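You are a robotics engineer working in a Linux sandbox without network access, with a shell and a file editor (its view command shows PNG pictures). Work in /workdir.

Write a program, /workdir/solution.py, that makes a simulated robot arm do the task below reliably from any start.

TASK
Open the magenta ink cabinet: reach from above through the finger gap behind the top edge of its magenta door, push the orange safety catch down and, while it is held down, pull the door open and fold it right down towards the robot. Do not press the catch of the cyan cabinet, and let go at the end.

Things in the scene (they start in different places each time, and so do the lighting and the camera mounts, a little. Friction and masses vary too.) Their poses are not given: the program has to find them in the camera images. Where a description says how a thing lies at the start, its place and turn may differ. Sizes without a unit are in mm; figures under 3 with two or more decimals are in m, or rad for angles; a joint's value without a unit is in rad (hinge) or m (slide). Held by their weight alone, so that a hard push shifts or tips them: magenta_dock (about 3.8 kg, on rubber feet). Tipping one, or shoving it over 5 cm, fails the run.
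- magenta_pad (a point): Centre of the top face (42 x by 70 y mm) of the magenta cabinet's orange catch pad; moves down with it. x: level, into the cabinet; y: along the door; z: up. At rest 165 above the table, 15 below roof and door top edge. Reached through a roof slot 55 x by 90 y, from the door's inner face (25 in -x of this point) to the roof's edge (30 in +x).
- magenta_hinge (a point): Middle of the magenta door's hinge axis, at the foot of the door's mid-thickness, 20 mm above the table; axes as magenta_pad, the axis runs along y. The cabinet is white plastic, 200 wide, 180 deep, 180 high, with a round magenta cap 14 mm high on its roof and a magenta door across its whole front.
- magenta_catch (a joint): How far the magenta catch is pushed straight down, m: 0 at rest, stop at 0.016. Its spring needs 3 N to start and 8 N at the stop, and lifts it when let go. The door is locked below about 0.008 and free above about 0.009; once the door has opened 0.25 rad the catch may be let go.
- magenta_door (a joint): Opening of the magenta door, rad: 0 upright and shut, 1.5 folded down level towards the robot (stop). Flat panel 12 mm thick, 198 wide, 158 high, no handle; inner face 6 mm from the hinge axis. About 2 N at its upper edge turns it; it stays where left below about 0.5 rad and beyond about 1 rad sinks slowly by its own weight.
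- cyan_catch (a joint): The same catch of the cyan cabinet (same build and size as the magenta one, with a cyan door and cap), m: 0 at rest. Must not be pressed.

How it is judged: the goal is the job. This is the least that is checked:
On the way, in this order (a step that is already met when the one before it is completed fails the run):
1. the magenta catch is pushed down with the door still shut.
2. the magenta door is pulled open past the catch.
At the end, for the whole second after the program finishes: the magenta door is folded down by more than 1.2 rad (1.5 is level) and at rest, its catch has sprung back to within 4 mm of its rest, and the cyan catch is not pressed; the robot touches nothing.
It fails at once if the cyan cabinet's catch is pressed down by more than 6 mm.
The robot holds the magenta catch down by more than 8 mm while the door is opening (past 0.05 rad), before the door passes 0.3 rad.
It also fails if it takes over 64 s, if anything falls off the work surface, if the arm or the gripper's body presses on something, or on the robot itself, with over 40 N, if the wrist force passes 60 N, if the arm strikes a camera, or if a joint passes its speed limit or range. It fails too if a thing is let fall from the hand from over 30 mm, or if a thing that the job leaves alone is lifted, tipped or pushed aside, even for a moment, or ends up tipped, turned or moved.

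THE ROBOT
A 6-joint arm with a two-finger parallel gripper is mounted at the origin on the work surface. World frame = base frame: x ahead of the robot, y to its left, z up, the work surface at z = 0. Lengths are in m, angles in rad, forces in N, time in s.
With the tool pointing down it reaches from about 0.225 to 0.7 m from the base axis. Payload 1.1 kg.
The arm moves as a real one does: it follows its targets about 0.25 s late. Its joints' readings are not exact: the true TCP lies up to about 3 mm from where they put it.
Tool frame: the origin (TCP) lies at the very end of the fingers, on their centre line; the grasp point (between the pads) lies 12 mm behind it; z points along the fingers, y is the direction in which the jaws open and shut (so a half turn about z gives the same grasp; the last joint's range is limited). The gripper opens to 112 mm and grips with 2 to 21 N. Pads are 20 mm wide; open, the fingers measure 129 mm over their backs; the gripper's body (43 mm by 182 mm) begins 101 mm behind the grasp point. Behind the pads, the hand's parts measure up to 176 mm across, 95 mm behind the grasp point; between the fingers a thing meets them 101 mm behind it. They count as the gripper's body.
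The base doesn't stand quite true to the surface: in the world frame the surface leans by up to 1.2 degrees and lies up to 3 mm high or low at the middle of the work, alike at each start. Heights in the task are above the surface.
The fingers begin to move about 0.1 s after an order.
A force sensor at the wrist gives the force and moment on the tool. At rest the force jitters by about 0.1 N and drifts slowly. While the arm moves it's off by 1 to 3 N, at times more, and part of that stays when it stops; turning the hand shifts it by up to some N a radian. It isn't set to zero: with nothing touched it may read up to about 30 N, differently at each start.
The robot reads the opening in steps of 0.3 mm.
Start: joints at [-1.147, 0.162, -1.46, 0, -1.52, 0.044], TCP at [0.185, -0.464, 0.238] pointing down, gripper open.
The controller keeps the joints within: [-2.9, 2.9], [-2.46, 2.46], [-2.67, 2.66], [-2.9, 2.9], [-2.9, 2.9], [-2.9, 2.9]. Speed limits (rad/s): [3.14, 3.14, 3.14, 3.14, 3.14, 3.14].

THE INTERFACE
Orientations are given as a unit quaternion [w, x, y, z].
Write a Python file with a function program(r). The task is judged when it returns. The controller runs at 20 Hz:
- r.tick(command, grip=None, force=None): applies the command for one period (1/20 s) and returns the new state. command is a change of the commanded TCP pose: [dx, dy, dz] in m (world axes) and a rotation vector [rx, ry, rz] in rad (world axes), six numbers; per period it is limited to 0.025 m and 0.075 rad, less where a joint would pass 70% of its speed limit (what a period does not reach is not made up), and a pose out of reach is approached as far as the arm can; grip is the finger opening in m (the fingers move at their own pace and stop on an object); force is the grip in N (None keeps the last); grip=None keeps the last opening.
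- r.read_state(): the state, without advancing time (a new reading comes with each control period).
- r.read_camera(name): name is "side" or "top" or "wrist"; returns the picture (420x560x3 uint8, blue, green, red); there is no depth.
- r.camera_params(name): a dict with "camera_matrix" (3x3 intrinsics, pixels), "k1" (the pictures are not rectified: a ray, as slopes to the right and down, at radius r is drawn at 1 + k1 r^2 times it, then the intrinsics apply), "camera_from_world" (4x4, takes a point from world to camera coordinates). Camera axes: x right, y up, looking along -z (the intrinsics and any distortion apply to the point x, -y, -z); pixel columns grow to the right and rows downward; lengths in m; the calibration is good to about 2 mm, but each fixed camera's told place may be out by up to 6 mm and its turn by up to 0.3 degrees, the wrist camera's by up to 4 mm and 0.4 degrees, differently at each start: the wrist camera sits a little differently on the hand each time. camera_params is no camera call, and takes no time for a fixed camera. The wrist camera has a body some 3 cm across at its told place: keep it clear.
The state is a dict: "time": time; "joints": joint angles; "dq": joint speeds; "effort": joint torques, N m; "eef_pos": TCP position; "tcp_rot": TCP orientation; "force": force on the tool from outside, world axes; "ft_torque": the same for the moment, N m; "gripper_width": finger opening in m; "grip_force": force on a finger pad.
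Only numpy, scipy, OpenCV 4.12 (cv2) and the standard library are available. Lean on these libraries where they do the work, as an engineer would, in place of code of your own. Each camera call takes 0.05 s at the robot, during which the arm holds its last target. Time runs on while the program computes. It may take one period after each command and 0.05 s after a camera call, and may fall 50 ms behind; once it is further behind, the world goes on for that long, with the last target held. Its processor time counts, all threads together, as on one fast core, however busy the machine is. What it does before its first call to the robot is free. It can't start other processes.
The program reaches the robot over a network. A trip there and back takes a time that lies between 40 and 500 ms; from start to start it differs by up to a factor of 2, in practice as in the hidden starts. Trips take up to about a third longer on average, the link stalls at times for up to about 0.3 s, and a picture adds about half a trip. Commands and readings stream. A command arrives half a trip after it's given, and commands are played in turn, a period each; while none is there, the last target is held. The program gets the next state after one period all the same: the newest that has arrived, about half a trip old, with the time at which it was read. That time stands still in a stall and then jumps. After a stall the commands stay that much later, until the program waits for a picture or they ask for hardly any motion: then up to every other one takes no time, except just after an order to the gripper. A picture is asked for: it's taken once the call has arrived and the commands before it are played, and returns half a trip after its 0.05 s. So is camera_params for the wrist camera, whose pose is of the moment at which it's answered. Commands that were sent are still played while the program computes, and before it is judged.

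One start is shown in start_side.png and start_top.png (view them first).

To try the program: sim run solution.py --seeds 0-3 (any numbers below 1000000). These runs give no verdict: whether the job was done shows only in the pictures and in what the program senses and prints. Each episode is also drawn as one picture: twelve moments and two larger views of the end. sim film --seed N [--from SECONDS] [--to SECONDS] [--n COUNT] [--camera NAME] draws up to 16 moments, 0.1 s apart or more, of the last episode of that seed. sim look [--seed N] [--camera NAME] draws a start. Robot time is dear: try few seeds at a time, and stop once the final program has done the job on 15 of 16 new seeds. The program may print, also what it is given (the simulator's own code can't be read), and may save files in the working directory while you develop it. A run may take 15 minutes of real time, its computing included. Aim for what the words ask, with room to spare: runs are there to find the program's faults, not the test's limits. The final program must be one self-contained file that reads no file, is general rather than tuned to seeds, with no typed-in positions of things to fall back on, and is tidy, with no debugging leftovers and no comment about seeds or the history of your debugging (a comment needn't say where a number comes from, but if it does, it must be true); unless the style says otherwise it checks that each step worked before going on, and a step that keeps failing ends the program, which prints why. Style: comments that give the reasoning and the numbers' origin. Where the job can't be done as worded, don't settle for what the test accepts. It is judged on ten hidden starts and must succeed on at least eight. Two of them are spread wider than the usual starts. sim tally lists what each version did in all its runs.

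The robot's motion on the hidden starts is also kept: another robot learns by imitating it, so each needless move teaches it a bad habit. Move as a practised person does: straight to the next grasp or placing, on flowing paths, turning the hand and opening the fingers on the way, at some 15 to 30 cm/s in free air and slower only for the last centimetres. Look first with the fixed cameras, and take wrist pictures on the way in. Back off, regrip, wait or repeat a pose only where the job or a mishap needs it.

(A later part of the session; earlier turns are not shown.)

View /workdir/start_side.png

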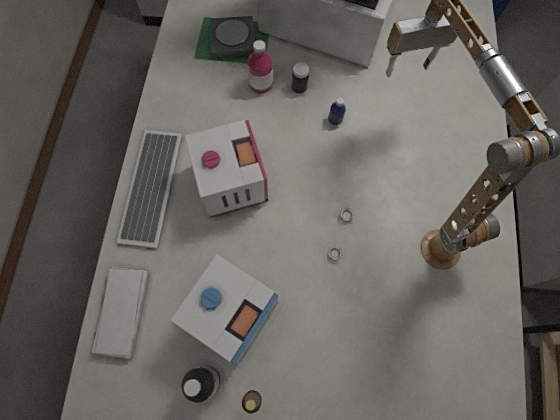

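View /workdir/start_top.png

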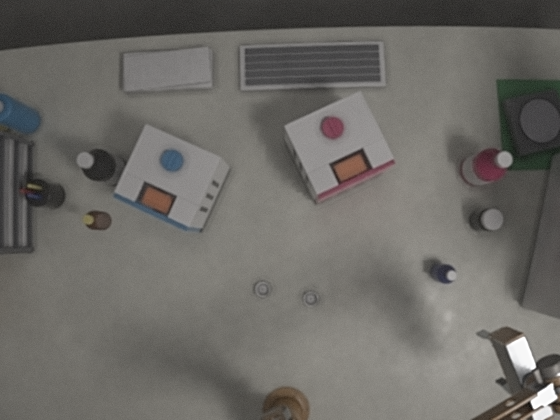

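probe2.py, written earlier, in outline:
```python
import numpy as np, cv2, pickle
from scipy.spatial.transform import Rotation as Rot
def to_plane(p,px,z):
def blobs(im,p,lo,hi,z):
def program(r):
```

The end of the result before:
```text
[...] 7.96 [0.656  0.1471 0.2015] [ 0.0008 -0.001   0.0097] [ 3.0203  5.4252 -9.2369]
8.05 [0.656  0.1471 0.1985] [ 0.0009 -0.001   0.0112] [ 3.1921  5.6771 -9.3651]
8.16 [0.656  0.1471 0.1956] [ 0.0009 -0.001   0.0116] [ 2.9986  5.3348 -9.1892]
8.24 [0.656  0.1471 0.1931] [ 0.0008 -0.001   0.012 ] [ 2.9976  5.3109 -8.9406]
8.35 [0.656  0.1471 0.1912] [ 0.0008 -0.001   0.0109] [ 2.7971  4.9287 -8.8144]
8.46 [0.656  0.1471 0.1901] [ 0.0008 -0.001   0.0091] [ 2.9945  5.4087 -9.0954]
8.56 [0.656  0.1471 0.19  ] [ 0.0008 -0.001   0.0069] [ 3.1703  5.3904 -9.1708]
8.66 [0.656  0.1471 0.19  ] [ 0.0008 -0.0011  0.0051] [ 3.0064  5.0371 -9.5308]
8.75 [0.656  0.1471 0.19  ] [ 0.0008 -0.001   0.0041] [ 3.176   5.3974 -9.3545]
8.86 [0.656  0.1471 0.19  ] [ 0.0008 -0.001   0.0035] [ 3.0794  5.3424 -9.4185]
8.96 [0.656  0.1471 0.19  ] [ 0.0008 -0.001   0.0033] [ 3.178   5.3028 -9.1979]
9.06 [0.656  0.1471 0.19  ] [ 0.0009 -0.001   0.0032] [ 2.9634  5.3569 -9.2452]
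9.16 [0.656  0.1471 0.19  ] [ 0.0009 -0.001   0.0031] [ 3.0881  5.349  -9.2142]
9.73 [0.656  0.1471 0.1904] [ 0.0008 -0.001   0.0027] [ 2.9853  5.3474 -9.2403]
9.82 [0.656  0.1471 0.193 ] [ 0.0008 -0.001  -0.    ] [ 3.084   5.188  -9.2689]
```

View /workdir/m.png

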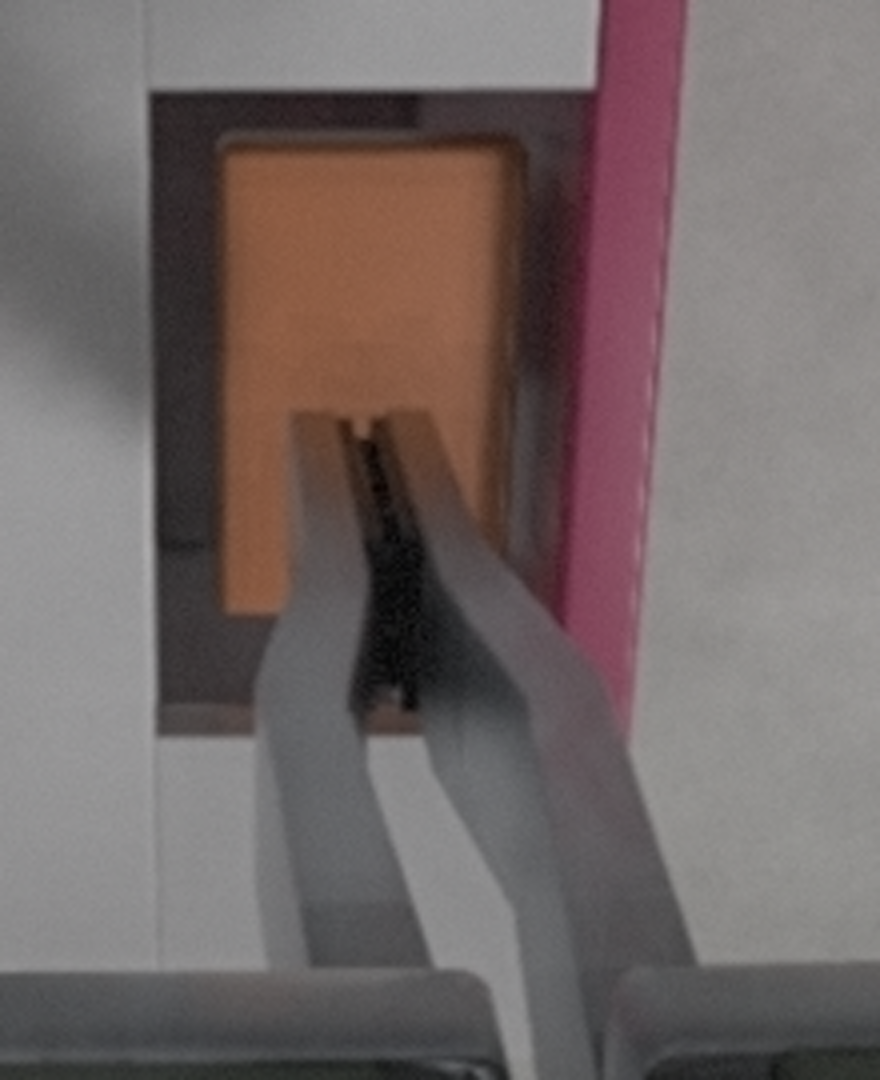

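```bash
cd /workdir; cat > an2.py <<'E'
import cv2,numpy as np,pickle
from probe2 import *
np.set_printoptions(precision=4,suppress=True,linewidth=170)
log,pics=pickle.load(open('data/p2.pkl','rb'))
for im,p,s,_ in pics:
    T=np.eye(4);T[:3,:3]=Rot.from_quat(s['tcp_rot'],scalar_first=True).as_matrix();T[:3,3]=s['eef_pos']
    print((np.linalg.inv(T)@np.linalg.inv(p['camera_from_world']))[:3,3], T[:3,2])
d=pickle.load(open('data/probe_43075.pkl','rb'))
for n,a,b in(('pink',(490,177),(269,57)),('blue',(462,261),(326,92)),('jar',(421,309),(362,123)),('amber',(90,241),(280,395))):
    zs=np.arange(0,.3,.002);e=[np.linalg.norm(to_plane(d['top'][1],[a],z)-to_plane(d['side'][1],[b],z)) for z in zs];i=np.argmin(e);print(n,zs[i],e[i],to_plane(d['top'][1],[a],zs[i]))
E
python3 an2.py
cat > solution.py <<'E'
"""Open the magenta ink cabinet."""
import cv2
import numpy as np
from scipy.interpolate import BPoly
from scipy.spatial.transform import Rotation

DT = 0.05
UP = np.array([0.0, 0.0, 1.0])
PAD_Z, ROOF_Z, CAP_Z = 0.165, 0.180, 0.194
PAD_SIZE = np.array([0.042, 0.070])
HINGE_X, HINGE_Z = -0.031, 0.020
DOOR_FACE, DOOR_REACH, DOOR_HALF_WIDTH = 0.006, 0.160, 0.099
CAP_X, CAP_DIAMETER = 0.097, 0.050
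START_TCP = np.array([0.185, -0.464, 0.238])
FINGER = 0.0085
ORANGE = ((3, 75, 50), (18, 255, 255))
MAGENTA = ((158, 70, 35), (178, 255, 255))
PRESS = 0.0135
PRESS_X = 0.0
SPREAD = 0.050
PUSH_RADIUS = 0.140
FOLD = 1.40
LEAN = 0.2


class StepFailed(Exception):
    pass


def colour_mask(image, colour):
    return cv2.inRange(cv2.cvtColor(cv2.GaussianBlur(image, (3, 3), 0), cv2.COLOR_BGR2HSV), *colour)

def lens(camera):
    return camera["camera_matrix"], np.array([camera["k1"], 0.0, 0.0, 0.0])

def to_plane(camera, pixels, z):
    slopes = cv2.undistortPoints(np.reshape(pixels, (-1, 1, 2)).astype(float), *lens(camera))[:, 0]
    pose = np.linalg.inv(camera["camera_from_world"])
    rays = np.c_[slopes[:, 0], -slopes[:, 1], -np.ones(len(slopes))] @ pose[:3, :3].T
    return pose[:3, 3] + rays * (z - pose[2, 3]) / rays[:, 2:]

def to_pixels(camera, points):
    view = camera["camera_from_world"]
    local = (points @ view[:3, :3].T + view[:3, 3]) * [1, -1, -1]
    return cv2.projectPoints(local, np.zeros(3), np.zeros(3), *lens(camera))[0][:, 0]

def patches(mask, camera, z):
    found = []
    for outline in cv2.findContours(mask, cv2.RETR_EXTERNAL, cv2.CHAIN_APPROX_SIMPLE)[0]:
        if cv2.contourArea(outline) < 60:
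            continue
        centre, (a, b), turn = cv2.minAreaRect(to_plane(camera, outline, z)[:, :2].astype(np.float32))
        found.append((np.array(centre), np.sort([a, b]), np.radians(turn if a < b else turn + 90)))
    return found

def wrap(angle, period=2 * np.pi):
    return (angle + period / 2) % period - period / 2

class Cabinet:
    def __init__(self, xy, yaw):
        self.origin = np.array([*xy, 0.0])
        self.yaw = yaw
        self.axes = Rotation.from_euler("z", yaw).as_matrix()
    def to_world(self, points):
        return self.origin + np.asarray(points) @ self.axes.T

def sight_cabinet(image, camera):
    magenta = colour_mask(image, MAGENTA)
    caps = [c for c, size, _ in patches(magenta, camera, CAP_Z) if np.all(abs(size - CAP_DIAMETER) < 0.015)]
    pads = [c for c, size, _ in patches(colour_mask(image, ORANGE), camera, PAD_Z) if np.all(abs(size - PAD_SIZE) < 0.018)]
    near_magenta = cv2.dilate(magenta, np.ones((5, 5), np.uint8))
    edge = np.linspace([HINGE_X, -0.08, ROOF_Z], [HINGE_X, 0.08, ROOF_Z], 17)
    best, best_share = None, 0.5
    for pad in pads:
        for cap in caps:
            dx, dy = cap - pad
            if abs(np.hypot(dx, dy) - CAP_X) > 0.02:
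                continue
            cabinet = Cabinet(pad, np.arctan2(dy, dx))
            pixels = to_pixels(camera, cabinet.to_world(edge)).astype(np.float32)
            share = cv2.remap(near_magenta, pixels[None], None, cv2.INTER_NEAREST).mean() / 255
            if share > best_share:
                best, best_share = cabinet, share
    return best

def find_cabinet(r):
    for _ in range(3):
        seen = [sight_cabinet(r.read_camera(name), r.camera_params(name)) for name in ("top", "side")]
        seen = [c for c in seen if c is not None]
        print([(c.origin, c.yaw) for c in seen])
        if seen:
            return Cabinet(np.mean([c.origin[:2] for c in seen], axis=0), np.mean([c.yaw for c in seen]))
    raise StepFailed("no cabinet")

def smooth(u):
    u = np.clip(u, 0, 1)
    return u * u * (3 - 2 * u)

def bezier(*points):
    return BPoly(np.array(points)[:, None], [0, 1])(np.linspace(0, 1, 200))

def timed(path, speed, first=0.0, last=0.0, accel=0.6):
    step = np.linalg.norm(np.diff(path[:, :3], axis=0), axis=1) + 1e-9
    s = np.r_[0, np.cumsum(step)]
    v = np.minimum(speed, np.sqrt(np.minimum(first**2 + 2 * accel * s, last**2 + 2 * accel * (s[-1] - s))))
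    t = np.r_[0, np.cumsum(np.maximum(2 * step / (v[1:] + v[:-1]), abs(np.diff(path[:, 3])) / 1.2))]
    ticks = np.linspace(0, t[-1], int(np.ceil(t[-1] / DT)) + 1)[1:]
    return np.column_stack([np.interp(ticks, t, column) for column in path.T])

def hand_rotation(yaw, lean):
    return Rotation.from_euler("ZX", [yaw, np.pi + lean])

def tcp_rotation(state):
    return Rotation.from_quat(np.roll(state["tcp_rot"], -1))

def matrix(position, rotation):
    pose = np.eye(4)
    pose[:3, :3], pose[:3, 3] = rotation.as_matrix(), position
    return pose

class Arm:
    def __init__(self, r):
        self.r = r
        self.wrist = r.camera_params("wrist")
        self.state = r.read_state()
        rotation = tcp_rotation(self.state)
        self.camera_from_tool = self.wrist["camera_from_world"] @ matrix(self.state["eef_pos"], rotation)
        x = rotation.apply([1, 0, 0])
        self.target = np.array([*START_TCP, np.arctan2(x[1], x[0]), 0.0])

    def tick(self, target, grip=None):
        turn = hand_rotation(*target[3:5]) * hand_rotation(*self.target[3:]).inv()
        self.state = self.r.tick(np.r_[target[:3] - self.target[:3], turn.as_rotvec()], grip=grip, force=21)
        self.target = np.array(target[:5])

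    def look(self):
        before = self.state
        image = self.r.read_camera("wrist")
        self.state = after = self.r.read_state()
        share = np.clip(0.06 / max(after["time"] - before["time"], DT), 0, 1)
        position = after["eef_pos"] + share * (before["eef_pos"] - after["eef_pos"])
        view = self.camera_from_tool @ np.linalg.inv(matrix(position, tcp_rotation(after)))
        return image, dict(self.wrist, camera_from_world=view)

def approach(arm, cabinet, side):
    yaw = cabinet.yaw + side * np.pi / 2
    start = arm.target[:3]
    end = cabinet.to_world([PRESS_X, 0, 0.22])
    over = end + 0.06 * UP
    path = bezier(start, (start + over) / 2 + 0.02 * UP, over + 0.1 * (start - over) * [1, 1, 0], over, end)
    left = np.linalg.norm(path - end, axis=1)
    turn = smooth((left[0] - left) / (left[0] - 0.05))
    path = np.c_[path, arm.target[3] + turn * (yaw - arm.target[3]), np.zeros(len(path))]
    for target in timed(path, np.interp(left, [0, 0.15], [0.08, 0.30]), last=0.08):
        arm.tick(target, grip=0.0)

def refine(arm, cabinet):
    image, camera = arm.look()
    for centre, size, turn in patches(colour_mask(image, ORANGE), camera, PAD_Z):
        print('wrist', centre, size, cabinet.yaw + wrap(turn - cabinet.yaw, np.pi))
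        if np.linalg.norm(centre - cabinet.origin[:2]) < 0.03 and np.all(abs(size / PAD_SIZE - 1) < 0.2):
            return Cabinet(centre, cabinet.yaw)
    raise StepFailed("no pad")

def press(arm, cabinet):
    start = arm.target.copy()
    entry = np.r_[cabinet.to_world([PRESS_X, 0, 0.185]), start[3:]]
    drop = np.r_[0.012 * UP, 0, 0]
    forces = []
    for target in timed(bezier(start, start - drop, entry + drop, entry), np.linspace(0.08, 0.035, 200), 0.08, 0.035):
        arm.tick(target)
        forces.append(arm.state["force"])
    zero = np.median(forces, axis=0)
    free_z = arm.state["eef_pos"][2]
    touched = False
    for _ in range(80):
        z, load = arm.state["eef_pos"][2], (arm.state["force"] - zero)[2]
        if load > 16:
            raise StepFailed("hard")
        if load < 2.0:
            free_z = z
        elif free_z - z > PRESS - 0.002:
            break
        target = arm.target.copy()
        target[2] = max(target[2] - 0.035 * DT, min(free_z, PAD_Z + 0.015) - PRESS)
        arm.tick(target)
    print('pressed', arm.state['time'], free_z, z, load)
    cabinet.origin[2] = free_z - PAD_Z
    return zero

def pull(arm, cabinet, side, zero):
    depth = PAD_Z - PRESS
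    x0 = PRESS_X - FINGER
    a0 = np.arccos((depth - HINGE_Z) / PUSH_RADIUS)
    a = np.linspace(a0, FOLD - DOOR_FACE / PUSH_RADIUS, 120)
    x = np.r_[np.linspace(x0, HINGE_X - PUSH_RADIUS * np.sin(a0), 80, endpoint=False), HINGE_X - PUSH_RADIUS * np.sin(a)]
    z = np.r_[np.full(80, depth), HINGE_Z + PUSH_RADIUS * np.cos(a)]
    lean = LEAN * np.r_[np.zeros(80), smooth(np.linspace(0, 1, 120))]
    spread = np.minimum(x0 - x, SPREAD)
    back = FINGER + spread / 2
    tcp = cabinet.to_world(np.c_[x + back * np.cos(lean), 0 * x, z + back * np.sin(lean)])
    path = timed(np.c_[tcp, np.full(200, arm.target[3]), -side * lean, spread], np.interp(x0 - x, [0.04, 0.09], [0.035, 0.15]), accel=0.3)
    for i, target in enumerate(path):
        arm.tick(target, grip=path[i - 3, 5] if i >= 3 else 0.0)
        if np.linalg.norm(arm.state["force"] - zero) > 22:
            raise StepFailed("door stuck")

def program(r):
    cabinet = find_cabinet(r)
    arm = Arm(r)
    side = -1
    approach(arm, cabinet, side)
    cabinet = refine(arm, cabinet)
    zero = press(arm, cabinet)
    pull(arm, cabinet, side, zero)
    for _ in range(3):
        arm.tick(arm.target)
    for target in timed(bezier(arm.target, arm.target + np.r_[0.12 * UP, 0, 0]), 0.25):
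        arm.tick(target)
    for _ in range(5):
        arm.tick(arm.target)
    arm.look(); r.read_camera('top'); r.read_camera('side')
E
cat > wrap_tail.py <<'E'

import pickle as _pk
_program=program
class _Rec:
    def __init__(s,r): s.r=r; s.log=[]; s.pics=[]; s.par={}
    def tick(s,c,grip=None,force=None):
        st=s.r.tick(c,grip=grip,force=force); s.log.append((np.array(c),grip,st)); return st
    def read_state(s): return s.r.read_state()
    def read_camera(s,n):
        a=s.r.read_state(); im=s.r.read_camera(n); s.pics.append((n,im,a,s.r.read_state(),len(s.log))); return im
    def camera_params(s,n):
        p=s.r.camera_params(n); s.par.setdefault(n,(p,s.r.read_state())); return p
def program(r):
    np.set_printoptions(precision=4,suppress=True)
    q=_Rec(r)
    try: _program(q)
    finally:
        k=int(abs(q.par['top'][0]['camera_from_world'][0,3])*1e8)%100000
        print('log',k); _pk.dump((q.log,q.pics,q.par),open('data/r%d.pkl'%k,'wb'))
E
cat > show.py <<'E'
import sys,pickle,numpy as np,cv2
from scipy.spatial.transform import Rotation as R
np.set_printoptions(precision=1,suppress=True,linewidth=170,floatmode='fixed')
log,pics,par=pickle.load(open('data/r%s.pkl'%sys.argv[1],'rb'))
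c=np.array([.185,-.464,.238])+np.cumsum([l[0][:3] for l in log],0)
i0=[p[4] for p in pics if p[0]=='wrist'][0]
y=R.from_quat(log[i0+12][2]['tcp_rot'],scalar_first=True).apply([0,1,0]); y*=np.sign(y[0]); A=R.from_euler('z',np.arctan2(y[1],y[0])).as_matrix()
o=c[i0+15]*[1,1,0]
for i in range(i0-4,len(log)):
    s=log[i][2]; print(i,'%.2f'%s['time'],(c[i]-o)@A*1e3,(s['eef_pos']-o)@A*1e3,'F',(s['force']-log[0][2]['force'])@A,'g',None if log[i][1] is None else round(log[i][1]*1e3,1),round(s['gripper_width']*1e3,1),round(s['grip_force'],1))
ims=[p[1] for p in pics]; ims+=[ims[0]*0]*(-len(ims)%3)
cv2.imwrite('m.png',np.vstack([np.hstack(ims[i:i+3]) for i in range(0,len(ims),3)]))
E
cat solution.py wrap_tail.py > dev.py; sim run dev.py --seeds 0 | tee out.txt; python3 show.py $(grep -oP 'log \K\d+' out.txt)
```

View /workdir/m.png

```text
[ 0.0713 -0.0139 -0.174 ] [-0.0041 -0.0027 -1.    ]
[ 0.0714 -0.0142 -0.1739] [-0.0037 -0.0022 -1.    ]
[ 0.0714 -0.0142 -0.1739] [-0.0038 -0.0022 -1.    ]
[ 0.0714 -0.0142 -0.1741] [-0.0041 -0.0023 -1.    ]
[ 0.0707 -0.0135 -0.1743] [ 0.4387 -0.1867 -0.879 ]
[ 0.0714 -0.0142 -0.1738] [ 0.1801 -0.0781 -0.9805]
pink 0.188 0.007636866243683807 [[ 0.6153 -0.5073  0.188 ]]
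blue 0.094 0.004908557532157815 [[ 0.4184 -0.4688  0.094 ]]
jar 0.108 0.010494812810016884 [[ 0.3041 -0.3565  0.108 ]]
amber 0.088 0.009218149984135341 [[0.4745 0.4556 0.088 ]]
seed 0: ran (13.91 s)
  peaks (forces smoothed over 0.04 s; joint_speed as a share of its limit): {'wrist_N': 11.45, 'joint_speed': 0.36}
  printed:
    [(array([0.6616, 0.1467, 0.    ]), np.float64(-0.409288669035147)), (array([0.6536, 0.1473, 0.    ]), np.float64(-0.3840973582187982))]
    wrist [0.6519 0.1492] [0.0429 0.0701] -0.3931528843484735
    pressed 8.575 0.1631822948820923 0.15303546258970907 5.744708317499814
    log 64472
seed 0 drawn, picture: /workdir/pics/film_3_0.png
1 run
63 3.57 [  5.6  -1.6 233.2] [ -3.6 -33.8 259.1] F [ 0.8 -0.3  0.1] g 0.0 0.3 0.0
64 3.62 [  5.9  -0.5 228.6] [ -1.7 -26.2 255.5] F [ 0.4  0.0 -0.6] g 0.0 0.3 0.0
65 3.67 [  6.0   0.0 224.1] [ -0.6 -21.5 252.7] F [ 0.3  0.3 -0.0] g 0.0 0.3 0.0
66 3.73 [  6.1   0.2 220.0] [  1.0 -15.7 248.2] F [0.1 0.2 0.1] g 0.0 0.3 0.0
67 3.94 [  5.9   0.2 216.4] [  5.9  -3.2 231.8] F [ 0.2  0.5 -0.4] g None 0.3 0.0
68 3.99 [  5.4   0.1 213.0] [  6.5  -2.1 229.3] F [0.2 0.7 0.2] g None 0.3 0.0
69 4.04 [  4.8   0.1 209.8] [  6.8  -1.4 227.1] F [0.4 0.5 0.2] g None 0.3 0.0
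70 4.09 [  4.2   0.1 206.8] [  6.9  -0.9 224.8] F [0.5 0.4 0.1] g None 0.3 0.0
71 4.14 [  3.4   0.1 204.1] [  6.8  -0.7 222.5] F [ 0.7 -0.2 -0.1] g None 0.3 0.0
72 4.18 [  2.8   0.1 201.5] [  6.5  -0.7 220.2] F [ 0.8 -0.0  0.1] g None 0.3 0.0
73 4.24 [  2.1   0.1 199.0] [  5.7  -0.9 216.3] F [0.8 0.0 0.5] g None 0.3 0.0
74 4.29 [  1.6   0.0 196.7] [  4.8  -1.2 212.6] F [0.3 0.3 0.0] g None 0.3 0.0
75 4.34 [  1.1   0.0 194.4] [  4.5  -1.0 208.7] F [ 0.3 -0.0 -0.6] g None 0.3 0.0
76 4.39 [  0.7   0.0 192.3] [  4.4  -0.6 205.4] F [ 0.2  0.3 -0.4] g None 0.3 0.0
77 4.43 [  0.4   0.0 190.4] [  4.2  -0.3 203.3] F [ 0.3  0.4 -0.2] g None 0.3 0.0
78 4.49 [  0.2   0.0 188.5] [  3.6  -0.2 200.8] F [ 0.5  0.5 -0.1] g None 0.3 0.0
79 4.54 [  0.0   0.0 186.7] [  2.9  -0.2 198.8] F [ 0.5  0.5 -0.0] g None 0.3 0.0
80 4.59 [  0.0   0.0 185.0] [  2.1  -0.4 197.0] F [ 0.7  0.3 -0.2] g None 0.3 0.0
81 4.64 [  0.0   0.0 183.2] [  1.3  -0.7 195.1] F [ 0.3 -0.0 -0.1] g None 0.3 0.0
82 4.69 [  0.0   0.0 181.5] [  1.1  -0.5 193.3] F [ 0.4 -0.0  0.1] g None 0.3 0.0
83 4.74 [  0.0   0.0 179.8] [  0.9  -0.4 191.5] F [0.5 0.1 0.1] g None 0.3 0.0
84 4.79 [  0.0   0.0 178.0] [  0.7  -0.3 189.7] F [ 0.4  0.1 -0.2] g None 0.3 0.0
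85 4.84 [  0.0   0.0 176.2] [  0.6  -0.3 188.0] F [0.5 0.2 0.1] g None 0.3 0.0
86 4.89 [  0.0   0.0 174.5] [  0.6  -0.3 186.2] F [ 0.5  0.3 -0.0] g None 0.3 0.0
87 4.93 [  0.0   0.0 172.8] [  0.5  -0.3 184.7] F [0.5 0.7 0.0] g None 0.3 0.0
88 4.98 [  0.0   0.0 171.0] [  0.5  -0.3 183.0] F [0.7 0.3 0.0] g None 0.3 0.0
89 5.03 [  0.0   0.0 169.2] [  0.5  -0.2 181.2] F [ 0.6  0.2 -0.1] g None 0.3 0.0
90 5.09 [  0.0   0.0 167.5] [  0.5  -0.2 179.1] F [ 0.4  0.2 -0.2] g None 0.3 0.0
91 5.14 [  0.0   0.0 165.7] [  0.5  -0.2 177.4] F [ 0.2 -0.2 -0.6] g None 0.3 0.0
92 5.19 [  0.0   0.0 164.0] [  0.5  -0.2 175.8] F [ 0.5 -0.4  0.1] g None 0.3 0.0
93 5.24 [  0.0   0.0 162.3] [  0.5  -0.2 174.1] F [0.6 0.0 0.2] g None 0.3 0.0
94 5.29 [  0.0   0.0 160.6] [  0.5  -0.2 172.5] F [0.7 0.1 0.0] g None 0.3 0.0
95 5.34 [  0.0   0.0 159.0] [  0.5  -0.2 170.9] F [0.5 0.3 0.0] g None 0.3 0.0
96 5.38 [  0.0   0.0 157.4] [  0.5  -0.2 169.5] F [0.4 0.5 0.1] g None 0.3 0.0
97 5.44 [  0.0   0.0 156.0] [  0.5  -0.2 167.7] F [0.4 0.1 0.3] g None 0.3 0.0
98 5.48 [  0.0   0.0 154.3] [  0.5  -0.1 166.4] F [0.5 0.1 0.0] g None 0.3 0.0
99 5.54 [  0.0   0.0 152.9] [  0.5  -0.1 164.6] F [0.6 0.2 0.0] g None 0.3 0.0
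100 5.59 [  0.0   0.0 151.1] [  0.5  -0.2 163.2] F [0.1 0.2 0.1] g None 0.3 0.0
101 5.64 [  0.0   0.0 149.7] [  0.6  -0.1 162.4] F [-0.3 -0.0  2.6] g None 0.3 1.4
102 5.69 [  0.0   0.0 149.7] [  0.7  -0.1 161.7] F [-0.7 -0.6  3.7] g None 0.3 1.5
103 5.73 [  0.0   0.0 149.7] [  0.7  -0.1 160.3] F [-0.2 -0.5  3.7] g None 0.3 1.7
104 5.79 [  0.0   0.0 149.7] [  0.7  -0.1 159.0] F [-0.7 -0.9  4.3] g None 0.3 1.9
105 5.84 [  0.0   0.0 149.7] [  0.7  -0.1 157.7] F [-0.7 -0.8  4.1] g None 0.3 2.1
106 5.88 [  0.0   0.0 149.7] [  0.7  -0.2 156.8] F [-0.9 -1.0  4.8] g None 0.3 2.3
107 5.94 [  0.0   0.0 149.7] [  0.7  -0.2 155.6] F [-0.9 -1.0  4.9] g None 0.3 2.5
108 5.98 [  0.0   0.0 149.7] [  0.7  -0.2 154.9] F [-1.2 -1.1  5.4] g None 0.3 2.6
109 6.04 [  0.0   0.0 149.7] [  0.7  -0.2 154.0] F [-1.1 -1.1  5.4] g None 0.3 2.7
110 6.09 [  0.0   0.0 149.7] [  0.7  -0.2 153.6] F [-1.2 -1.0  5.4] g None 0.3 2.8
111 6.14 [  0.0   0.0 149.7] [  0.7  -0.2 153.4] F [-1.4 -1.1  5.5] g None 0.3 2.8
112 6.19 [  0.0   0.0 149.7] [  0.7  -0.2 153.3] F [-1.3 -1.2  5.4] g None 0.3 2.8
113 6.23 [  0.0   0.0 149.7] [  0.7  -0.2 153.2] F [-1.4 -1.2  5.6] g None 0.3 2.8
114 6.29 [  0.0   0.0 149.7] [  0.7  -0.2 153.2] F [-1.3 -1.3  5.5] g None 0.3 2.8
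115 6.34 [  0.0   0.0 149.7] [  0.7  -0.2 153.1] F [-1.3 -1.1  5.5] g None 0.3 2.8
116 6.39 [  0.0   0.0 149.7] [  0.7  -0.2 153.1] F [-1.3 -1.2  5.6] g None 0.3 2.8
117 6.43 [  0.0   0.0 149.7] [  0.7  -0.2 153.1] F [-1.4 -1.2  5.6] g None 0.3 2.8
118 6.49 [  0.0   0.0 149.7] [  0.7  -0.2 153.1] F [-1.3 -1.1  5.5] g None 0.3 2.8
119 6.54 [  0.0   0.0 149.7] [  0.7  -0.2 153.1] F [-1.4 -1.1  5.6] g None 0.3 2.8
120 6.59 [  0.0   0.0 149.7] [  0.7  -0.2 153.1] F [-1.4 -1.1  5.6] g None 0.3 2.8
121 6.63 [  0.0   0.0 149.7] [  0.7  -0.2 153.1] F [-1.4 -1.1  5.7] g None 0.3 2.8
122 6.69 [  0.0   0.0 149.7] [  0.7  -0.2 153.0] F [-1.4 -1.2  5.7] g None 0.3 2.8
123 6.74 [  0.0   0.0 149.7] [  0.7  -0.2 153.1] F [-1.4 -1.1  5.6] g None 0.3 2.8
124 6.79 [  0.0   0.0 149.7] [  0.7  -0.2 153.0] F [-1.3 -1.1  5.6] g None 0.3 2.8
125 6.84 [  0.0   0.0 149.7] [  0.7  -0.2 153.1] F [-1.4 -1.1  5.6] g None 0.3 2.8
126 6.89 [  0.0   0.0 149.7] [  0.7  -0.2 153.1] F [-1.3 -1.2  5.8] g None 0.3 2.8
127 6.92 [  0.0   0.0 149.7] [  0.7  -0.2 153.1] F [-1.4 -1.0  5.5] g None 0.3 2.8
128 6.99 [  0.0   0.0 149.7] [  0.7  -0.2 153.0] F [-1.2 -1.0  5.7] g None 0.3 2.8
129 7.03 [  0.0   0.0 149.7] [  0.7  -0.2 153.0] F [-1.2 -1.3  5.6] g None 0.3 2.8
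130 7.08 [  0.0   0.0 149.7] [  0.7  -0.2 153.0] F [-1.2 -1.1  5.5] g None 0.3 2.8
131 7.14 [  0.0   0.0 149.7] [  0.7  -0.2 153.0] F [-1.3 -1.2  5.7] g None 0.3 2.8
132 7.19 [  0.0   0.0 149.7] [  0.7  -0.2 153.1] F [-1.3 -1.1  5.7] g None 0.3 2.8
133 7.24 [  0.0   0.0 149.7] [  0.7  -0.2 153.0] F [-1.3 -1.1  5.6] g None 0.3 2.8
134 7.29 [  0.0   0.0 149.7] [  0.7  -0.2 153.0] F [-1.5 -1.0  5.5] g None 0.3 2.8
135 7.33 [  0.0   0.0 149.7] [  0.7  -0.2 153.0] F [-1.4 -1.1  5.5] g None 0.3 2.8
136 7.39 [  0.0   0.0 149.7] [  0.7  -0.2 153.1] F [-1.4 -1.2  5.7] g None 0.3 2.8
137 7.44 [  0.0   0.0 149.7] [  0.7  -0.2 153.1] F [-1.4 -1.2  5.6] g None 0.3 2.8
138 7.49 [  0.0   0.0 149.7] [  0.7  -0.2 153.0] F [-1.4 -1.1  5.6] g None 0.3 2.8
139 7.54 [  0.0   0.0 149.7] [  0.7  -0.2 153.0] F [-1.4 -0.9  5.7] g None 0.3 2.8
140 7.59 [  0.0   0.0 149.7] [  0.7  -0.2 153.0] F [-1.3 -1.1  5.6] g None 0.3 2.8
141 7.63 [  0.0   0.0 149.7] [  0.7  -0.2 153.0] F [-1.3 -1.2  5.7] g None 0.3 2.8
142 7.69 [  0.0   0.0 149.7] [  0.7  -0.2 153.0] F [-1.2 -1.0  5.6] g None 0.3 2.8
143 7.74 [  0.0   0.0 149.7] [  0.7  -0.2 153.0] F [-1.3 -1.1  5.7] g None 0.3 2.8
144 7.79 [  0.0   0.0 149.7] [  0.7  -0.2 153.0] F [-1.3 -1.1  5.5] g None 0.3 2.8
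145 7.84 [  0.0   0.0 149.7] [  0.7  -0.2 153.1] F [-1.3 -1.1  5.7] g None 0.3 2.8
146 7.89 [  0.0   0.0 149.7] [  0.7  -0.2 153.0] F [-1.3 -1.1  5.6] g None 0.3 2.8
147 7.93 [  0.0   0.0 149.7] [  0.7  -0.2 153.0] F [-1.2 -1.1  5.6] g None 0.3 2.8
148 7.99 [  0.0   0.0 149.7] [  0.7  -0.2 153.0] F [-1.3 -1.2  5.6] g None 0.3 2.8
149 8.03 [  0.0   0.0 149.7] [  0.7  -0.2 153.0] F [-1.4 -1.3  5.6] g None 0.3 2.8
150 8.09 [  0.0   0.0 149.7] [  0.7  -0.2 153.0] F [-1.4 -1.0  5.7] g None 0.3 2.8
151 8.13 [  0.0   0.0 149.7] [  0.7  -0.2 153.0] F [-1.2 -1.1  5.4] g None 0.3 2.8
152 8.19 [  0.0   0.0 149.7] [  0.7  -0.2 153.0] F [-1.3 -1.1  5.8] g None 0.3 2.8
153 8.23 [  0.0   0.0 149.7] [  0.7  -0.2 153.0] F [-1.2 -1.1  5.7] g None 0.3 2.8
154 8.29 [  0.0   0.0 149.7] [  0.7  -0.2 153.1] F [-1.3 -1.1  5.5] g None 0.3 2.8
155 8.34 [  0.0   0.0 149.7] [  0.7  -0.2 153.1] F [-1.4 -1.1  5.8] g None 0.3 2.8
156 8.39 [  0.0   0.0 149.7] [  0.7  -0.2 153.0] F [-1.3 -1.2  5.6] g None 0.3 2.8
157 8.43 [  0.0   0.0 149.7] [  0.7  -0.2 153.0] F [-1.3 -1.2  5.7] g None 0.3 2.8
158 8.48 [  0.0   0.0 149.7] [  0.7  -0.2 153.0] F [-1.3 -1.1  5.7] g None 0.3 2.8
159 8.54 [  0.0   0.0 149.7] [  0.7  -0.2 153.0] F [-1.3 -1.1  5.7] g None 0.3 2.8
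160 8.57 [  0.0   0.0 149.7] [  0.7  -0.2 153.1] F [-1.3 -1.2  5.6] g None 0.3 2.8
161 8.64 [ -0.4   0.0 149.7] [  0.7  -0.2 153.0] F [-1.4 -1.2  5.6] g 0.0 0.3 2.8
162 8.68 [ -1.5   0.0 149.7] [  0.7  -0.2 153.0] F [-1.4 -1.1  5.6] g 0.0 0.3 2.8
163 8.73 [ -3.2   0.0 149.7] [  0.7  -0.2 153.0] F [-1.2 -1.1  5.7] g 0.0 0.3 2.8
164 8.79 [ -4.9   0.0 149.7] [  0.7  -0.2 153.0] F [-1.2 -1.1  5.7] g 0.8 0.3 2.8
165 8.83 [ -6.6   0.0 149.7] [  0.7  -0.2 152.8] F [-1.2 -1.0  5.8] g 3.0 0.3 2.9
166 8.89 [ -8.4   0.0 149.7] [  0.7  -0.2 152.2] F [-0.7 -1.0  6.1] g 6.3 0.3 3.0
167 8.94 [-10.1   0.0 149.7] [  0.6  -0.3 151.4] F [ 0.1 -0.7  6.0] g 9.8 0.6 3.1
168 8.98 [-11.9   0.0 149.7] [  0.7  -0.4 151.2] F [ 0.6 -0.2  6.3] g 13.3 1.0 3.1
169 9.04 [-13.6   0.0 149.7] [  1.6  -0.2 151.4] F [ 1.4 -1.3  6.5] g 16.8 2.9 3.1
170 9.08 [-15.3   0.0 149.7] [  2.5  -0.2 151.7] F [ 3.6 -0.8  6.1] g 20.2 5.1 3.0
171 9.14 [-17.1   0.1 149.7] [  3.5  -0.3 152.7] F [6.7 0.6 6.2] g 23.7 8.6 2.9
172 9.19 [-18.8   0.1 149.7] [  2.5  -0.4 153.2] F [6.3 0.3 6.0] g 27.2 12.2 2.8
173 9.23 [-20.6   0.1 149.7] [  1.2  -0.5 153.2] F [6.1 0.6 5.7] g 30.7 15.0 2.9
174 9.28 [-22.7   0.1 149.7] [ -0.3  -0.5 153.2] F [6.3 0.6 6.0] g 34.1 18.6 2.9
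175 9.33 [-25.3   0.1 149.7] [ -2.0  -0.6 153.2] F [6.1 0.8 5.7] g 37.6 22.1 2.8
176 9.39 [-28.4   0.1 149.7] [ -3.6  -0.7 153.2] F [7.0 0.5 5.8] g 41.2 25.9 3.5
177 9.44 [-31.9   0.1 149.7] [ -5.4  -0.7 153.3] F [6.0 0.2 6.4] g 45.4 29.4 3.7
178 9.45 [-35.7   0.1 149.7] [ -5.7  -0.7 153.3] F [6.1 0.2 6.4] g 50.0 30.4 3.7
179 9.54 [-40.1   0.1 149.7] [ -8.9  -0.8 153.3] F [7.3 0.3 4.9] g 50.0 36.5 3.6
180 9.59 [-45.0   0.1 149.7] [-10.8  -0.8 153.2] F [8.1 0.5 4.9] g 50.0 40.0 3.6
181 9.64 [-50.1   0.2 147.9] [-12.8  -0.8 153.0] F [8.6 0.3 4.5] g 50.0 43.5 3.5
182 9.69 [-55.7   0.2 145.6] [-14.9  -0.9 152.8] F [8.7 0.7 4.2] g 50.0 45.8 3.5
183 9.74 [-61.8   0.2 142.8] [-17.5  -1.0 152.7] F [8.1 0.6 4.2] g 50.0 48.6 3.5
184 9.79 [-68.4   0.2 139.5] [-20.8  -1.1 152.7] F [7.6 0.5 4.5] g 50.0 49.6 3.5
185 9.83 [-74.9   0.2 135.8] [-23.7  -1.1 152.6] F [8.0 0.5 4.8] g 50.0 49.9 3.5
186 9.89 [-81.2   0.2 131.8] [-28.1  -1.1 152.1] F [ 7.7 -0.1  4.7] g 50.0 49.9 3.6
187 9.94 [-87.2   0.3 127.5] [-32.3  -1.2 151.2] F [8.2 0.3 4.7] g 50.0 49.9 3.7
188 9.99 [-93.1   0.3 122.9] [-36.7  -1.2 150.0] F [8.1 0.2 5.2] g 50.0 49.9 3.9
189 10.04 [-98.7   0.3 118.0] [-41.5  -1.2 148.6] F [ 8.8 -0.0  6.2] g 50.0 49.9 4.1
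190 10.08 [-104.0    0.3  112.7] [-45.6  -1.2 147.3] F [ 9.3 -0.4  7.2] g 50.0 49.9 4.2
191 10.14 [-109.0    0.3  107.2] [-51.9  -1.3 145.0] F [ 8.4 -1.0  7.6] g 50.0 49.9 4.5
192 10.18 [-113.6    0.3  101.4] [-60.1  -1.5 140.9] F [ 2.5 -0.7  4.8] g 50.0 49.9 1.8
193 10.24 [-117.9    0.4   95.3] [-74.2  -1.6 132.2] F [-1.0 -0.7  3.2] g 50.0 49.9 1.2
194 10.28 [-121.8    0.4   88.9] [-79.7  -1.3 127.8] F [ 0.3 -1.4  2.1] g 50.0 49.9 0.9
195 10.34 [-125.1    0.4   82.7] [-88.5  -1.2 120.5] F [ 0.6 -1.4  1.7] g 50.0 49.9 0.8
196 10.38 [-127.8    0.4   77.0] [-93.4  -1.1 116.0] F [ 0.6 -1.2  1.6] g 50.0 49.9 0.7
197 10.44 [-129.8    0.4   71.9] [-99.8  -1.2 109.6] F [ 0.3 -0.5  1.7] g 50.0 49.9 0.7
198 10.49 [-131.5    0.4   67.4] [-104.9   -1.3  103.9] F [ 1.3 -1.6  1.3] g 50.0 49.9 0.6
199 10.54 [-132.7    0.4   63.5] [-109.6   -1.2   98.0] F [ 1.9 -1.1  1.3] g 50.0 49.9 0.6
200 10.58 [-133.6    0.4   60.3] [-113.1   -1.2   93.1] F [ 1.3 -0.9  1.1] g 50.0 49.9 0.5
201 10.64 [-134.2    0.4   57.8] [-117.7   -0.9   86.3] F [ 2.0 -1.2  0.5] g 50.0 49.9 0.4
202 10.68 [-134.7    0.4   56.0] [-120.6   -0.8   81.7] F [ 1.6 -0.1  1.2] g 50.0 49.9 0.3
203 10.74 [-134.8    0.4   55.2] [-124.3   -0.6   75.5] F [ 1.3 -0.2  0.5] g 50.0 49.9 0.3
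204 10.78 [-135.0    0.4   54.5] [-126.5   -0.6   71.4] F [ 0.4 -0.5  0.3] g 50.0 49.9 0.2
205 10.84 [-135.0    0.4   54.5] [-129.2   -0.6   66.2] F [ 0.6 -0.0 -0.3] g None 49.9 0.1
206 10.89 [-135.0    0.4   54.5] [-131.1   -0.6   62.9] F [ 0.5 -0.1  0.7] g None 49.9 0.3
207 10.94 [-135.0    0.4   54.5] [-132.5   -0.2   60.3] F [ 0.7  0.0 -0.3] g None 49.9 0.0
208 10.99 [-135.0    0.4   55.3] [-133.5    0.0   58.4] F [ 0.4  0.3 -0.4] g None 49.9 0.0
209 11.03 [-135.0    0.4   57.5] [-133.9    0.2   57.2] F [ 0.5  0.1 -0.1] g None 49.9 0.0
210 11.09 [-135.0    0.4   61.2] [-134.2    0.2   56.3] F [ 0.5  0.1 -0.1] g None 49.9 0.0
211 11.14 [-135.0    0.4   66.4] [-134.1    0.1   56.0] F [ 0.1 -0.0  0.0] g None 49.9 0.0
212 11.18 [-135.0    0.4   73.1] [-133.9   -0.3   56.0] F [ 0.6 -0.1 -0.4] g None 49.9 0.0
213 11.23 [-135.0    0.4   81.3] [-134.0   -0.1   56.6] F [ 0.2  0.3 -0.3] g None 49.9 0.0
214 11.29 [-135.0    0.4   91.0] [-134.3   -0.4   58.1] F [ 0.3 -0.0 -0.2] g None 49.9 0.0
215 11.34 [-135.0    0.4  102.2] [-135.2   -1.4   59.7] F [ 0.1  0.2 -0.7] g None 49.9 0.0
216 11.38 [-135.0    0.4  114.5] [-135.5   -2.0   61.6] F [ 0.4 -0.3 -0.7] g None 49.9 0.0
217 11.44 [-135.0    0.4  126.9] [-135.5   -2.0   68.1] F [ 0.6 -0.3 -1.2] g None 49.9 0.0
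218 11.49 [-135.0    0.4  138.0] [-135.2   -1.5   75.0] F [ 0.2  0.4 -1.4] g None 49.9 0.0
219 11.53 [-135.0    0.4  147.7] [-135.0   -1.1   81.7] F [ 0.5 -0.1 -0.4] g None 49.9 0.0
220 11.59 [-135.0    0.4  155.9] [-134.7   -0.7   92.4] F [0.1 0.4 0.1] g None 49.9 0.0
221 11.64 [-135.0    0.4  162.6] [-134.4   -0.5  102.3] F [ 0.6 -0.2  1.0] g None 49.9 0.0
222 11.69 [-135.0    0.4  167.8] [-134.2   -0.2  112.6] F [ 0.6 -0.5  0.8] g None 49.9 0.0
223 11.74 [-135.0    0.4  171.5] [-134.0   -0.0  122.8] F [ 1.3 -0.7  0.3] g None 49.9 0.0
224 11.79 [-135.0    0.4  173.8] [-133.9    0.1  132.5] F [ 0.4 -0.1  0.2] g None 49.9 0.0
225 11.84 [-135.0    0.4  174.5] [-133.9    0.2  141.3] F [ 0.5 -0.4  0.5] g None 49.9 0.0
226 11.89 [-135.0    0.4  174.5] [-133.9    0.2  149.1] F [ 1.1 -0.3 -0.0] g None 49.9 0.0
227 11.93 [-135.0    0.4  174.5] [-133.9    0.2  153.7] F [ 1.0 -0.0  0.6] g None 49.9 0.0
228 11.98 [-135.0    0.4  174.5] [-134.0    0.2  160.3] F [0.8 0.1 0.5] g None 49.9 0.0
229 12.03 [-135.0    0.4  174.5] [-134.1    0.2  164.6] F [ 0.6 -0.2  0.0] g None 49.9 0.0
230 12.08 [-135.0    0.4  174.5] [-134.3    0.1  167.6] F [0.6 0.4 0.3] g None 49.9 0.0
```

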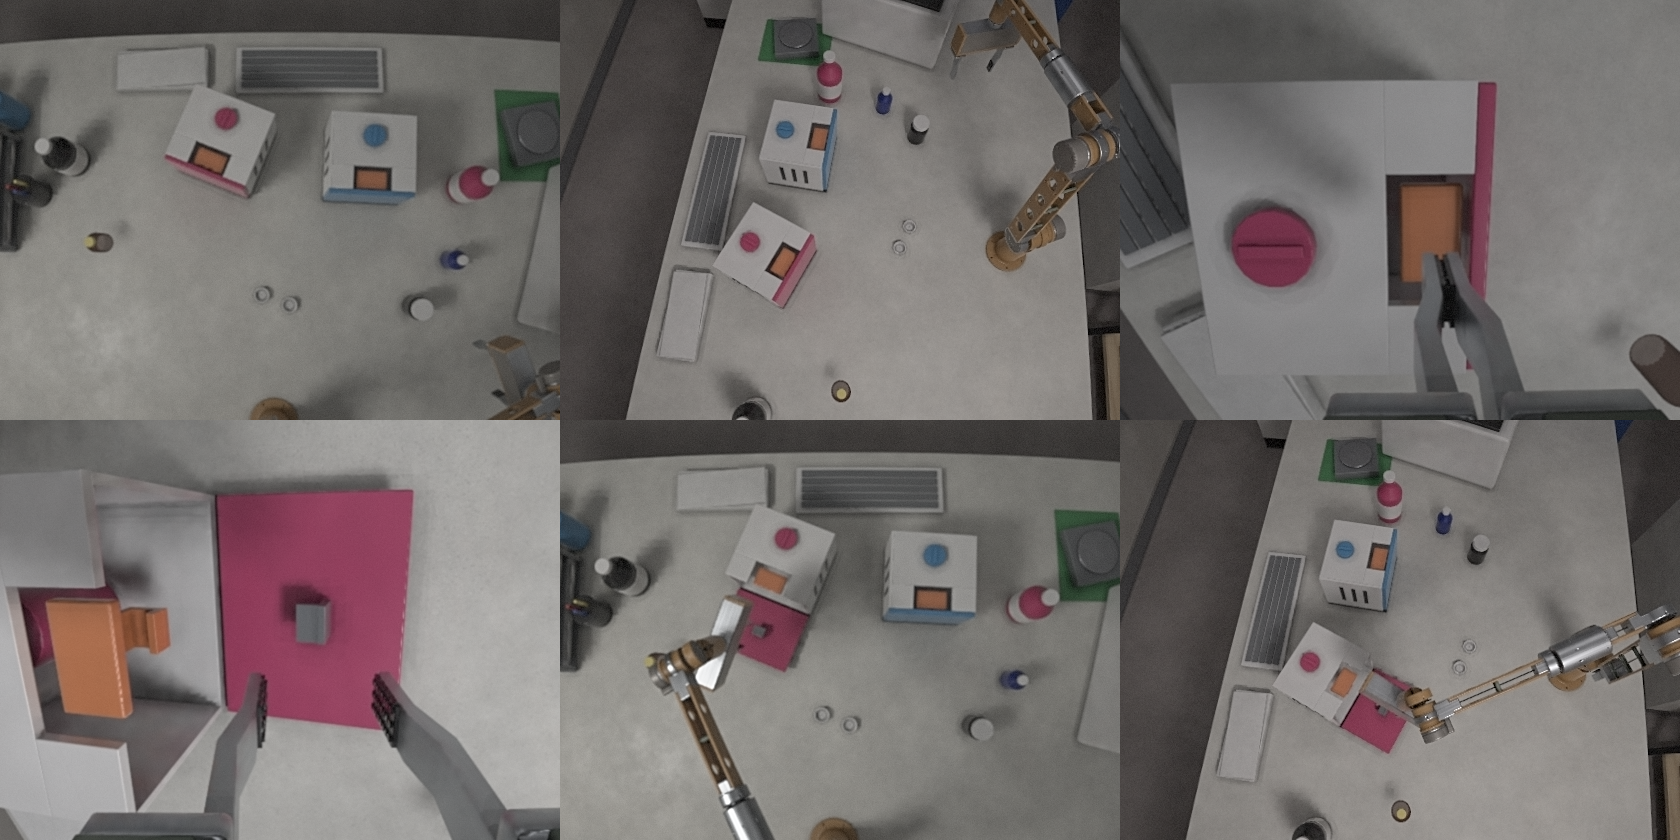

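```bash
cd /workdir; for s in $(seq 14 45); do sim look --seed $s --camera top >/dev/null; done; cat > an3.py <<'E'
import pickle,glob
from solution import *
import solution as S
d=pickle.load(open('data/probe_43075.pkl','rb'));cam=d['top'][1]
for i in range(3,47):
    im=cv2.imread(f'pics/look_{i}.png'); o=[]
    for sat in (35,45,60,75,90):
        S.ORANGE=((3,sat,50),(18,255,255));S.MAGENTA=((158,sat,35),(178,255,255))
        c=sight_cabinet(im,cam);o.append(int(c is not None))
        if c is not None and sat<=75:k=c
    x,y=k.origin[:2];px=to_pixels(cam,k.to_world([[0,0,.165]]))[0].astype(int)
    print('seed',i-1,o,'xy %.2f %.2f r %.3f yaw %.0f rel %.0f'%(x,y,np.hypot(x,y),np.degrees(k.yaw),np.degrees(np.arctan2(y,x)-k.yaw)),cv2.cvtColor(cv2.blur(im,(7,7)),40)[px[1],px[0]])
log,pics,par=pickle.load(open('data/r64472.pkl','rb'))
p,s=par['wrist'];E=p['camera_from_world']@matrix(s['eef_pos'],tcp_rotation(s))
_,im,a,b,_=pics[3];cam=dict(p,camera_from_world=E@np.linalg.inv(matrix(b['eef_pos'],tcp_rotation(b))))
C=Cabinet([.6519,.1492],-.395)
print('pad rear corners after opening',(to_plane(cam,[(47,180),(66,293)],.163)-C.origin)@C.axes)
for z in (.05,.06,.07):print('keeper',(to_plane(cam,[(298,182),(328,222)],z)-C.origin)@C.axes)
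for l in log[:10]:print(l[2]['time'],l[2]['eef_pos'])
E
python3 an3.py
```

```text
seed 2 [1, 1, 1, 1, 1] xy 0.65 0.14 r 0.660 yaw -17 rel 29 [ 10 125 124]
seed 3 [1, 1, 1, 1, 1] xy 0.67 -0.27 r 0.720 yaw 14 rel -36 [  9 126 125]
seed 4 [1, 1, 1, 1, 1] xy 0.63 0.12 r 0.641 yaw -32 rel 42 [  8 125 124]
seed 5 [1, 1, 1, 1, 1] xy 0.55 -0.12 r 0.564 yaw -2 rel -10 [  8 130 114]
seed 6 [1, 1, 1, 1, 1] xy 0.50 0.21 r 0.547 yaw 16 rel 7 [  9 114 121]
seed 7 [1, 1, 1, 1, 1] xy 0.61 -0.21 r 0.641 yaw 9 rel -28 [ 10 122 123]
seed 8 [1, 1, 1, 1, 1] xy 0.57 0.26 r 0.626 yaw -4 rel 29 [ 10 128 126]
seed 9 [1, 1, 1, 1, 1] xy 0.66 -0.12 r 0.672 yaw 0 rel -10 [  9 130 126]
seed 10 [1, 1, 1, 1, 1] xy 0.61 0.16 r 0.627 yaw -15 rel 29 [  8 116 125]
seed 11 [1, 1, 1, 1, 1] xy 0.46 0.08 r 0.470 yaw 5 rel 4 [  8 131 119]
seed 12 [1, 1, 1, 1, 1] xy 0.67 -0.16 r 0.687 yaw 11 rel -25 [ 10 123 145]
seed 13 [1, 1, 1, 1, 1] xy 0.53 -0.16 r 0.551 yaw 1 rel -18 [  9 114 114]
seed 14 [1, 1, 1, 1, 1] xy 0.60 -0.16 r 0.620 yaw 21 rel -36 [  8 117 126]
seed 15 [1, 1, 1, 1, 1] xy 0.56 0.24 r 0.605 yaw -17 rel 40 [  7 106 118]
seed 16 [1, 1, 1, 1, 1] xy 0.59 -0.32 r 0.672 yaw 3 rel -32 [  8 115 135]
seed 17 [1, 1, 1, 1, 1] xy 0.55 0.11 r 0.564 yaw -23 rel 34 [  8 110 116]
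seed 18 [1, 1, 1, 1, 1] xy 0.65 -0.25 r 0.691 yaw -23 rel 3 [  8 120 130]
seed 19 [1, 1, 1, 1, 1] xy 0.49 -0.16 r 0.516 yaw -33 rel 16 [  8 115 131]
seed 20 [1, 1, 1, 1, 0] xy 0.57 -0.24 r 0.618 yaw -11 rel -12 [  9 101 119]
seed 21 [1, 1, 1, 1, 0] xy 0.52 0.23 r 0.568 yaw 16 rel 8 [  9 108 120]
seed 22 [1, 1, 1, 1, 1] xy 0.56 -0.13 r 0.572 yaw 16 rel -30 [ 10 124 125]
seed 23 [1, 1, 1, 1, 1] xy 0.58 0.23 r 0.623 yaw -16 rel 38 [  8 121 122]
seed 24 [1, 1, 1, 1, 1] xy 0.65 -0.25 r 0.698 yaw -13 rel -8 [  9 128 118]
seed 25 [1, 1, 1, 1, 1] xy 0.55 0.07 r 0.558 yaw -6 rel 13 [  7 113 131]
seed 26 [1, 1, 1, 1, 1] xy 0.57 0.15 r 0.592 yaw 21 rel -7 [ 10 121 118]
seed 27 [1, 1, 1, 1, 1] xy 0.59 -0.29 r 0.659 yaw -9 rel -17 [  8 125 120]
seed 28 [1, 1, 1, 1, 1] xy 0.54 0.23 r 0.589 yaw 14 rel 10 [  8 117 124]
seed 29 [1, 1, 1, 1, 1] xy 0.66 0.19 r 0.683 yaw -2 rel 18 [  9 110 134]
seed 30 [1, 1, 1, 1, 1] xy 0.54 0.10 r 0.545 yaw 20 rel -9 [  9 112 128]
seed 31 [1, 1, 1, 1, 1] xy 0.60 -0.19 r 0.632 yaw 0 rel -17 [  8 128 133]
seed 32 [1, 1, 1, 1, 1] xy 0.61 -0.12 r 0.616 yaw -14 rel 3 [ 10 126 113]
seed 33 [1, 1, 1, 1, 1] xy 0.68 -0.22 r 0.710 yaw 5 rel -23 [  9 128 118]
seed 34 [1, 1, 1, 1, 1] xy 0.47 0.29 r 0.557 yaw 13 rel 18 [  9 106 113]
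seed 35 [1, 1, 1, 1, 0] xy 0.51 -0.24 r 0.562 yaw 17 rel -43 [  8 106 108]
seed 36 [1, 1, 1, 1, 1] xy 0.57 0.20 r 0.607 yaw -2 rel 21 [ 10 113 126]
seed 37 [1, 1, 1, 1, 1] xy 0.49 -0.28 r 0.559 yaw 15 rel -45 [ 10 124 121]
seed 38 [1, 1, 1, 1, 1] xy 0.58 0.14 r 0.594 yaw -12 rel 25 [ 10 117 116]
seed 39 [1, 1, 1, 1, 0] xy 0.64 -0.27 r 0.697 yaw 2 rel -25 [  7  83 145]
seed 40 [1, 1, 1, 1, 1] xy 0.54 -0.17 r 0.564 yaw -7 rel -10 [  8 110 116]
seed 41 [1, 1, 1, 1, 1] xy 0.62 0.35 r 0.714 yaw -2 rel 30 [  9 122 117]
seed 42 [1, 1, 1, 1, 1] xy 0.56 0.26 r 0.617 yaw 19 rel 6 [  8 107 121]
seed 43 [1, 1, 1, 1, 1] xy 0.56 0.03 r 0.559 yaw 15 rel -12 [ 10 125 122]
seed 44 [1, 1, 1, 1, 1] xy 0.51 0.26 r 0.578 yaw 44 rel -17 [  9 110 144]
seed 45 [1, 1, 1, 1, 1] xy 0.68 0.15 r 0.700 yaw -20 rel 33 [  8 131 127]
pad rear corners after opening [[ 0.02001347 -0.03427755  0.163     ]
 [ 0.018734    0.03581541  0.163     ]]
keeper [[-0.10585085 -0.01791786  0.05      ]
 [-0.13038421  0.01340348  0.05      ]]
keeper [[-0.10751181 -0.01972398  0.06      ]
 [-0.13121616  0.01053896  0.06      ]]
keeper [[-0.10917278 -0.02153011  0.07      ]
 [-0.1320481   0.00767444  0.07      ]]
0.4167 [ 0.1844815  -0.46330193  0.23546629]
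0.4667 [ 0.18449059 -0.46329702  0.23546004]
0.525 [ 0.1844967  -0.46329482  0.23546562]
0.5667 [ 0.18453888 -0.46325368  0.23564444]
0.625 [ 0.18502073 -0.46278248  0.23624458]
0.6667 [ 0.18570289 -0.46231341  0.23691635]
0.7167 [ 0.18699683 -0.46142252  0.23796472]
0.775 [ 0.18920266 -0.45913148  0.23896225]
0.8083 [ 0.19078855 -0.45726891  0.23937982]
0.875 [ 0.19492487 -0.45219819  0.2401838 ]
```

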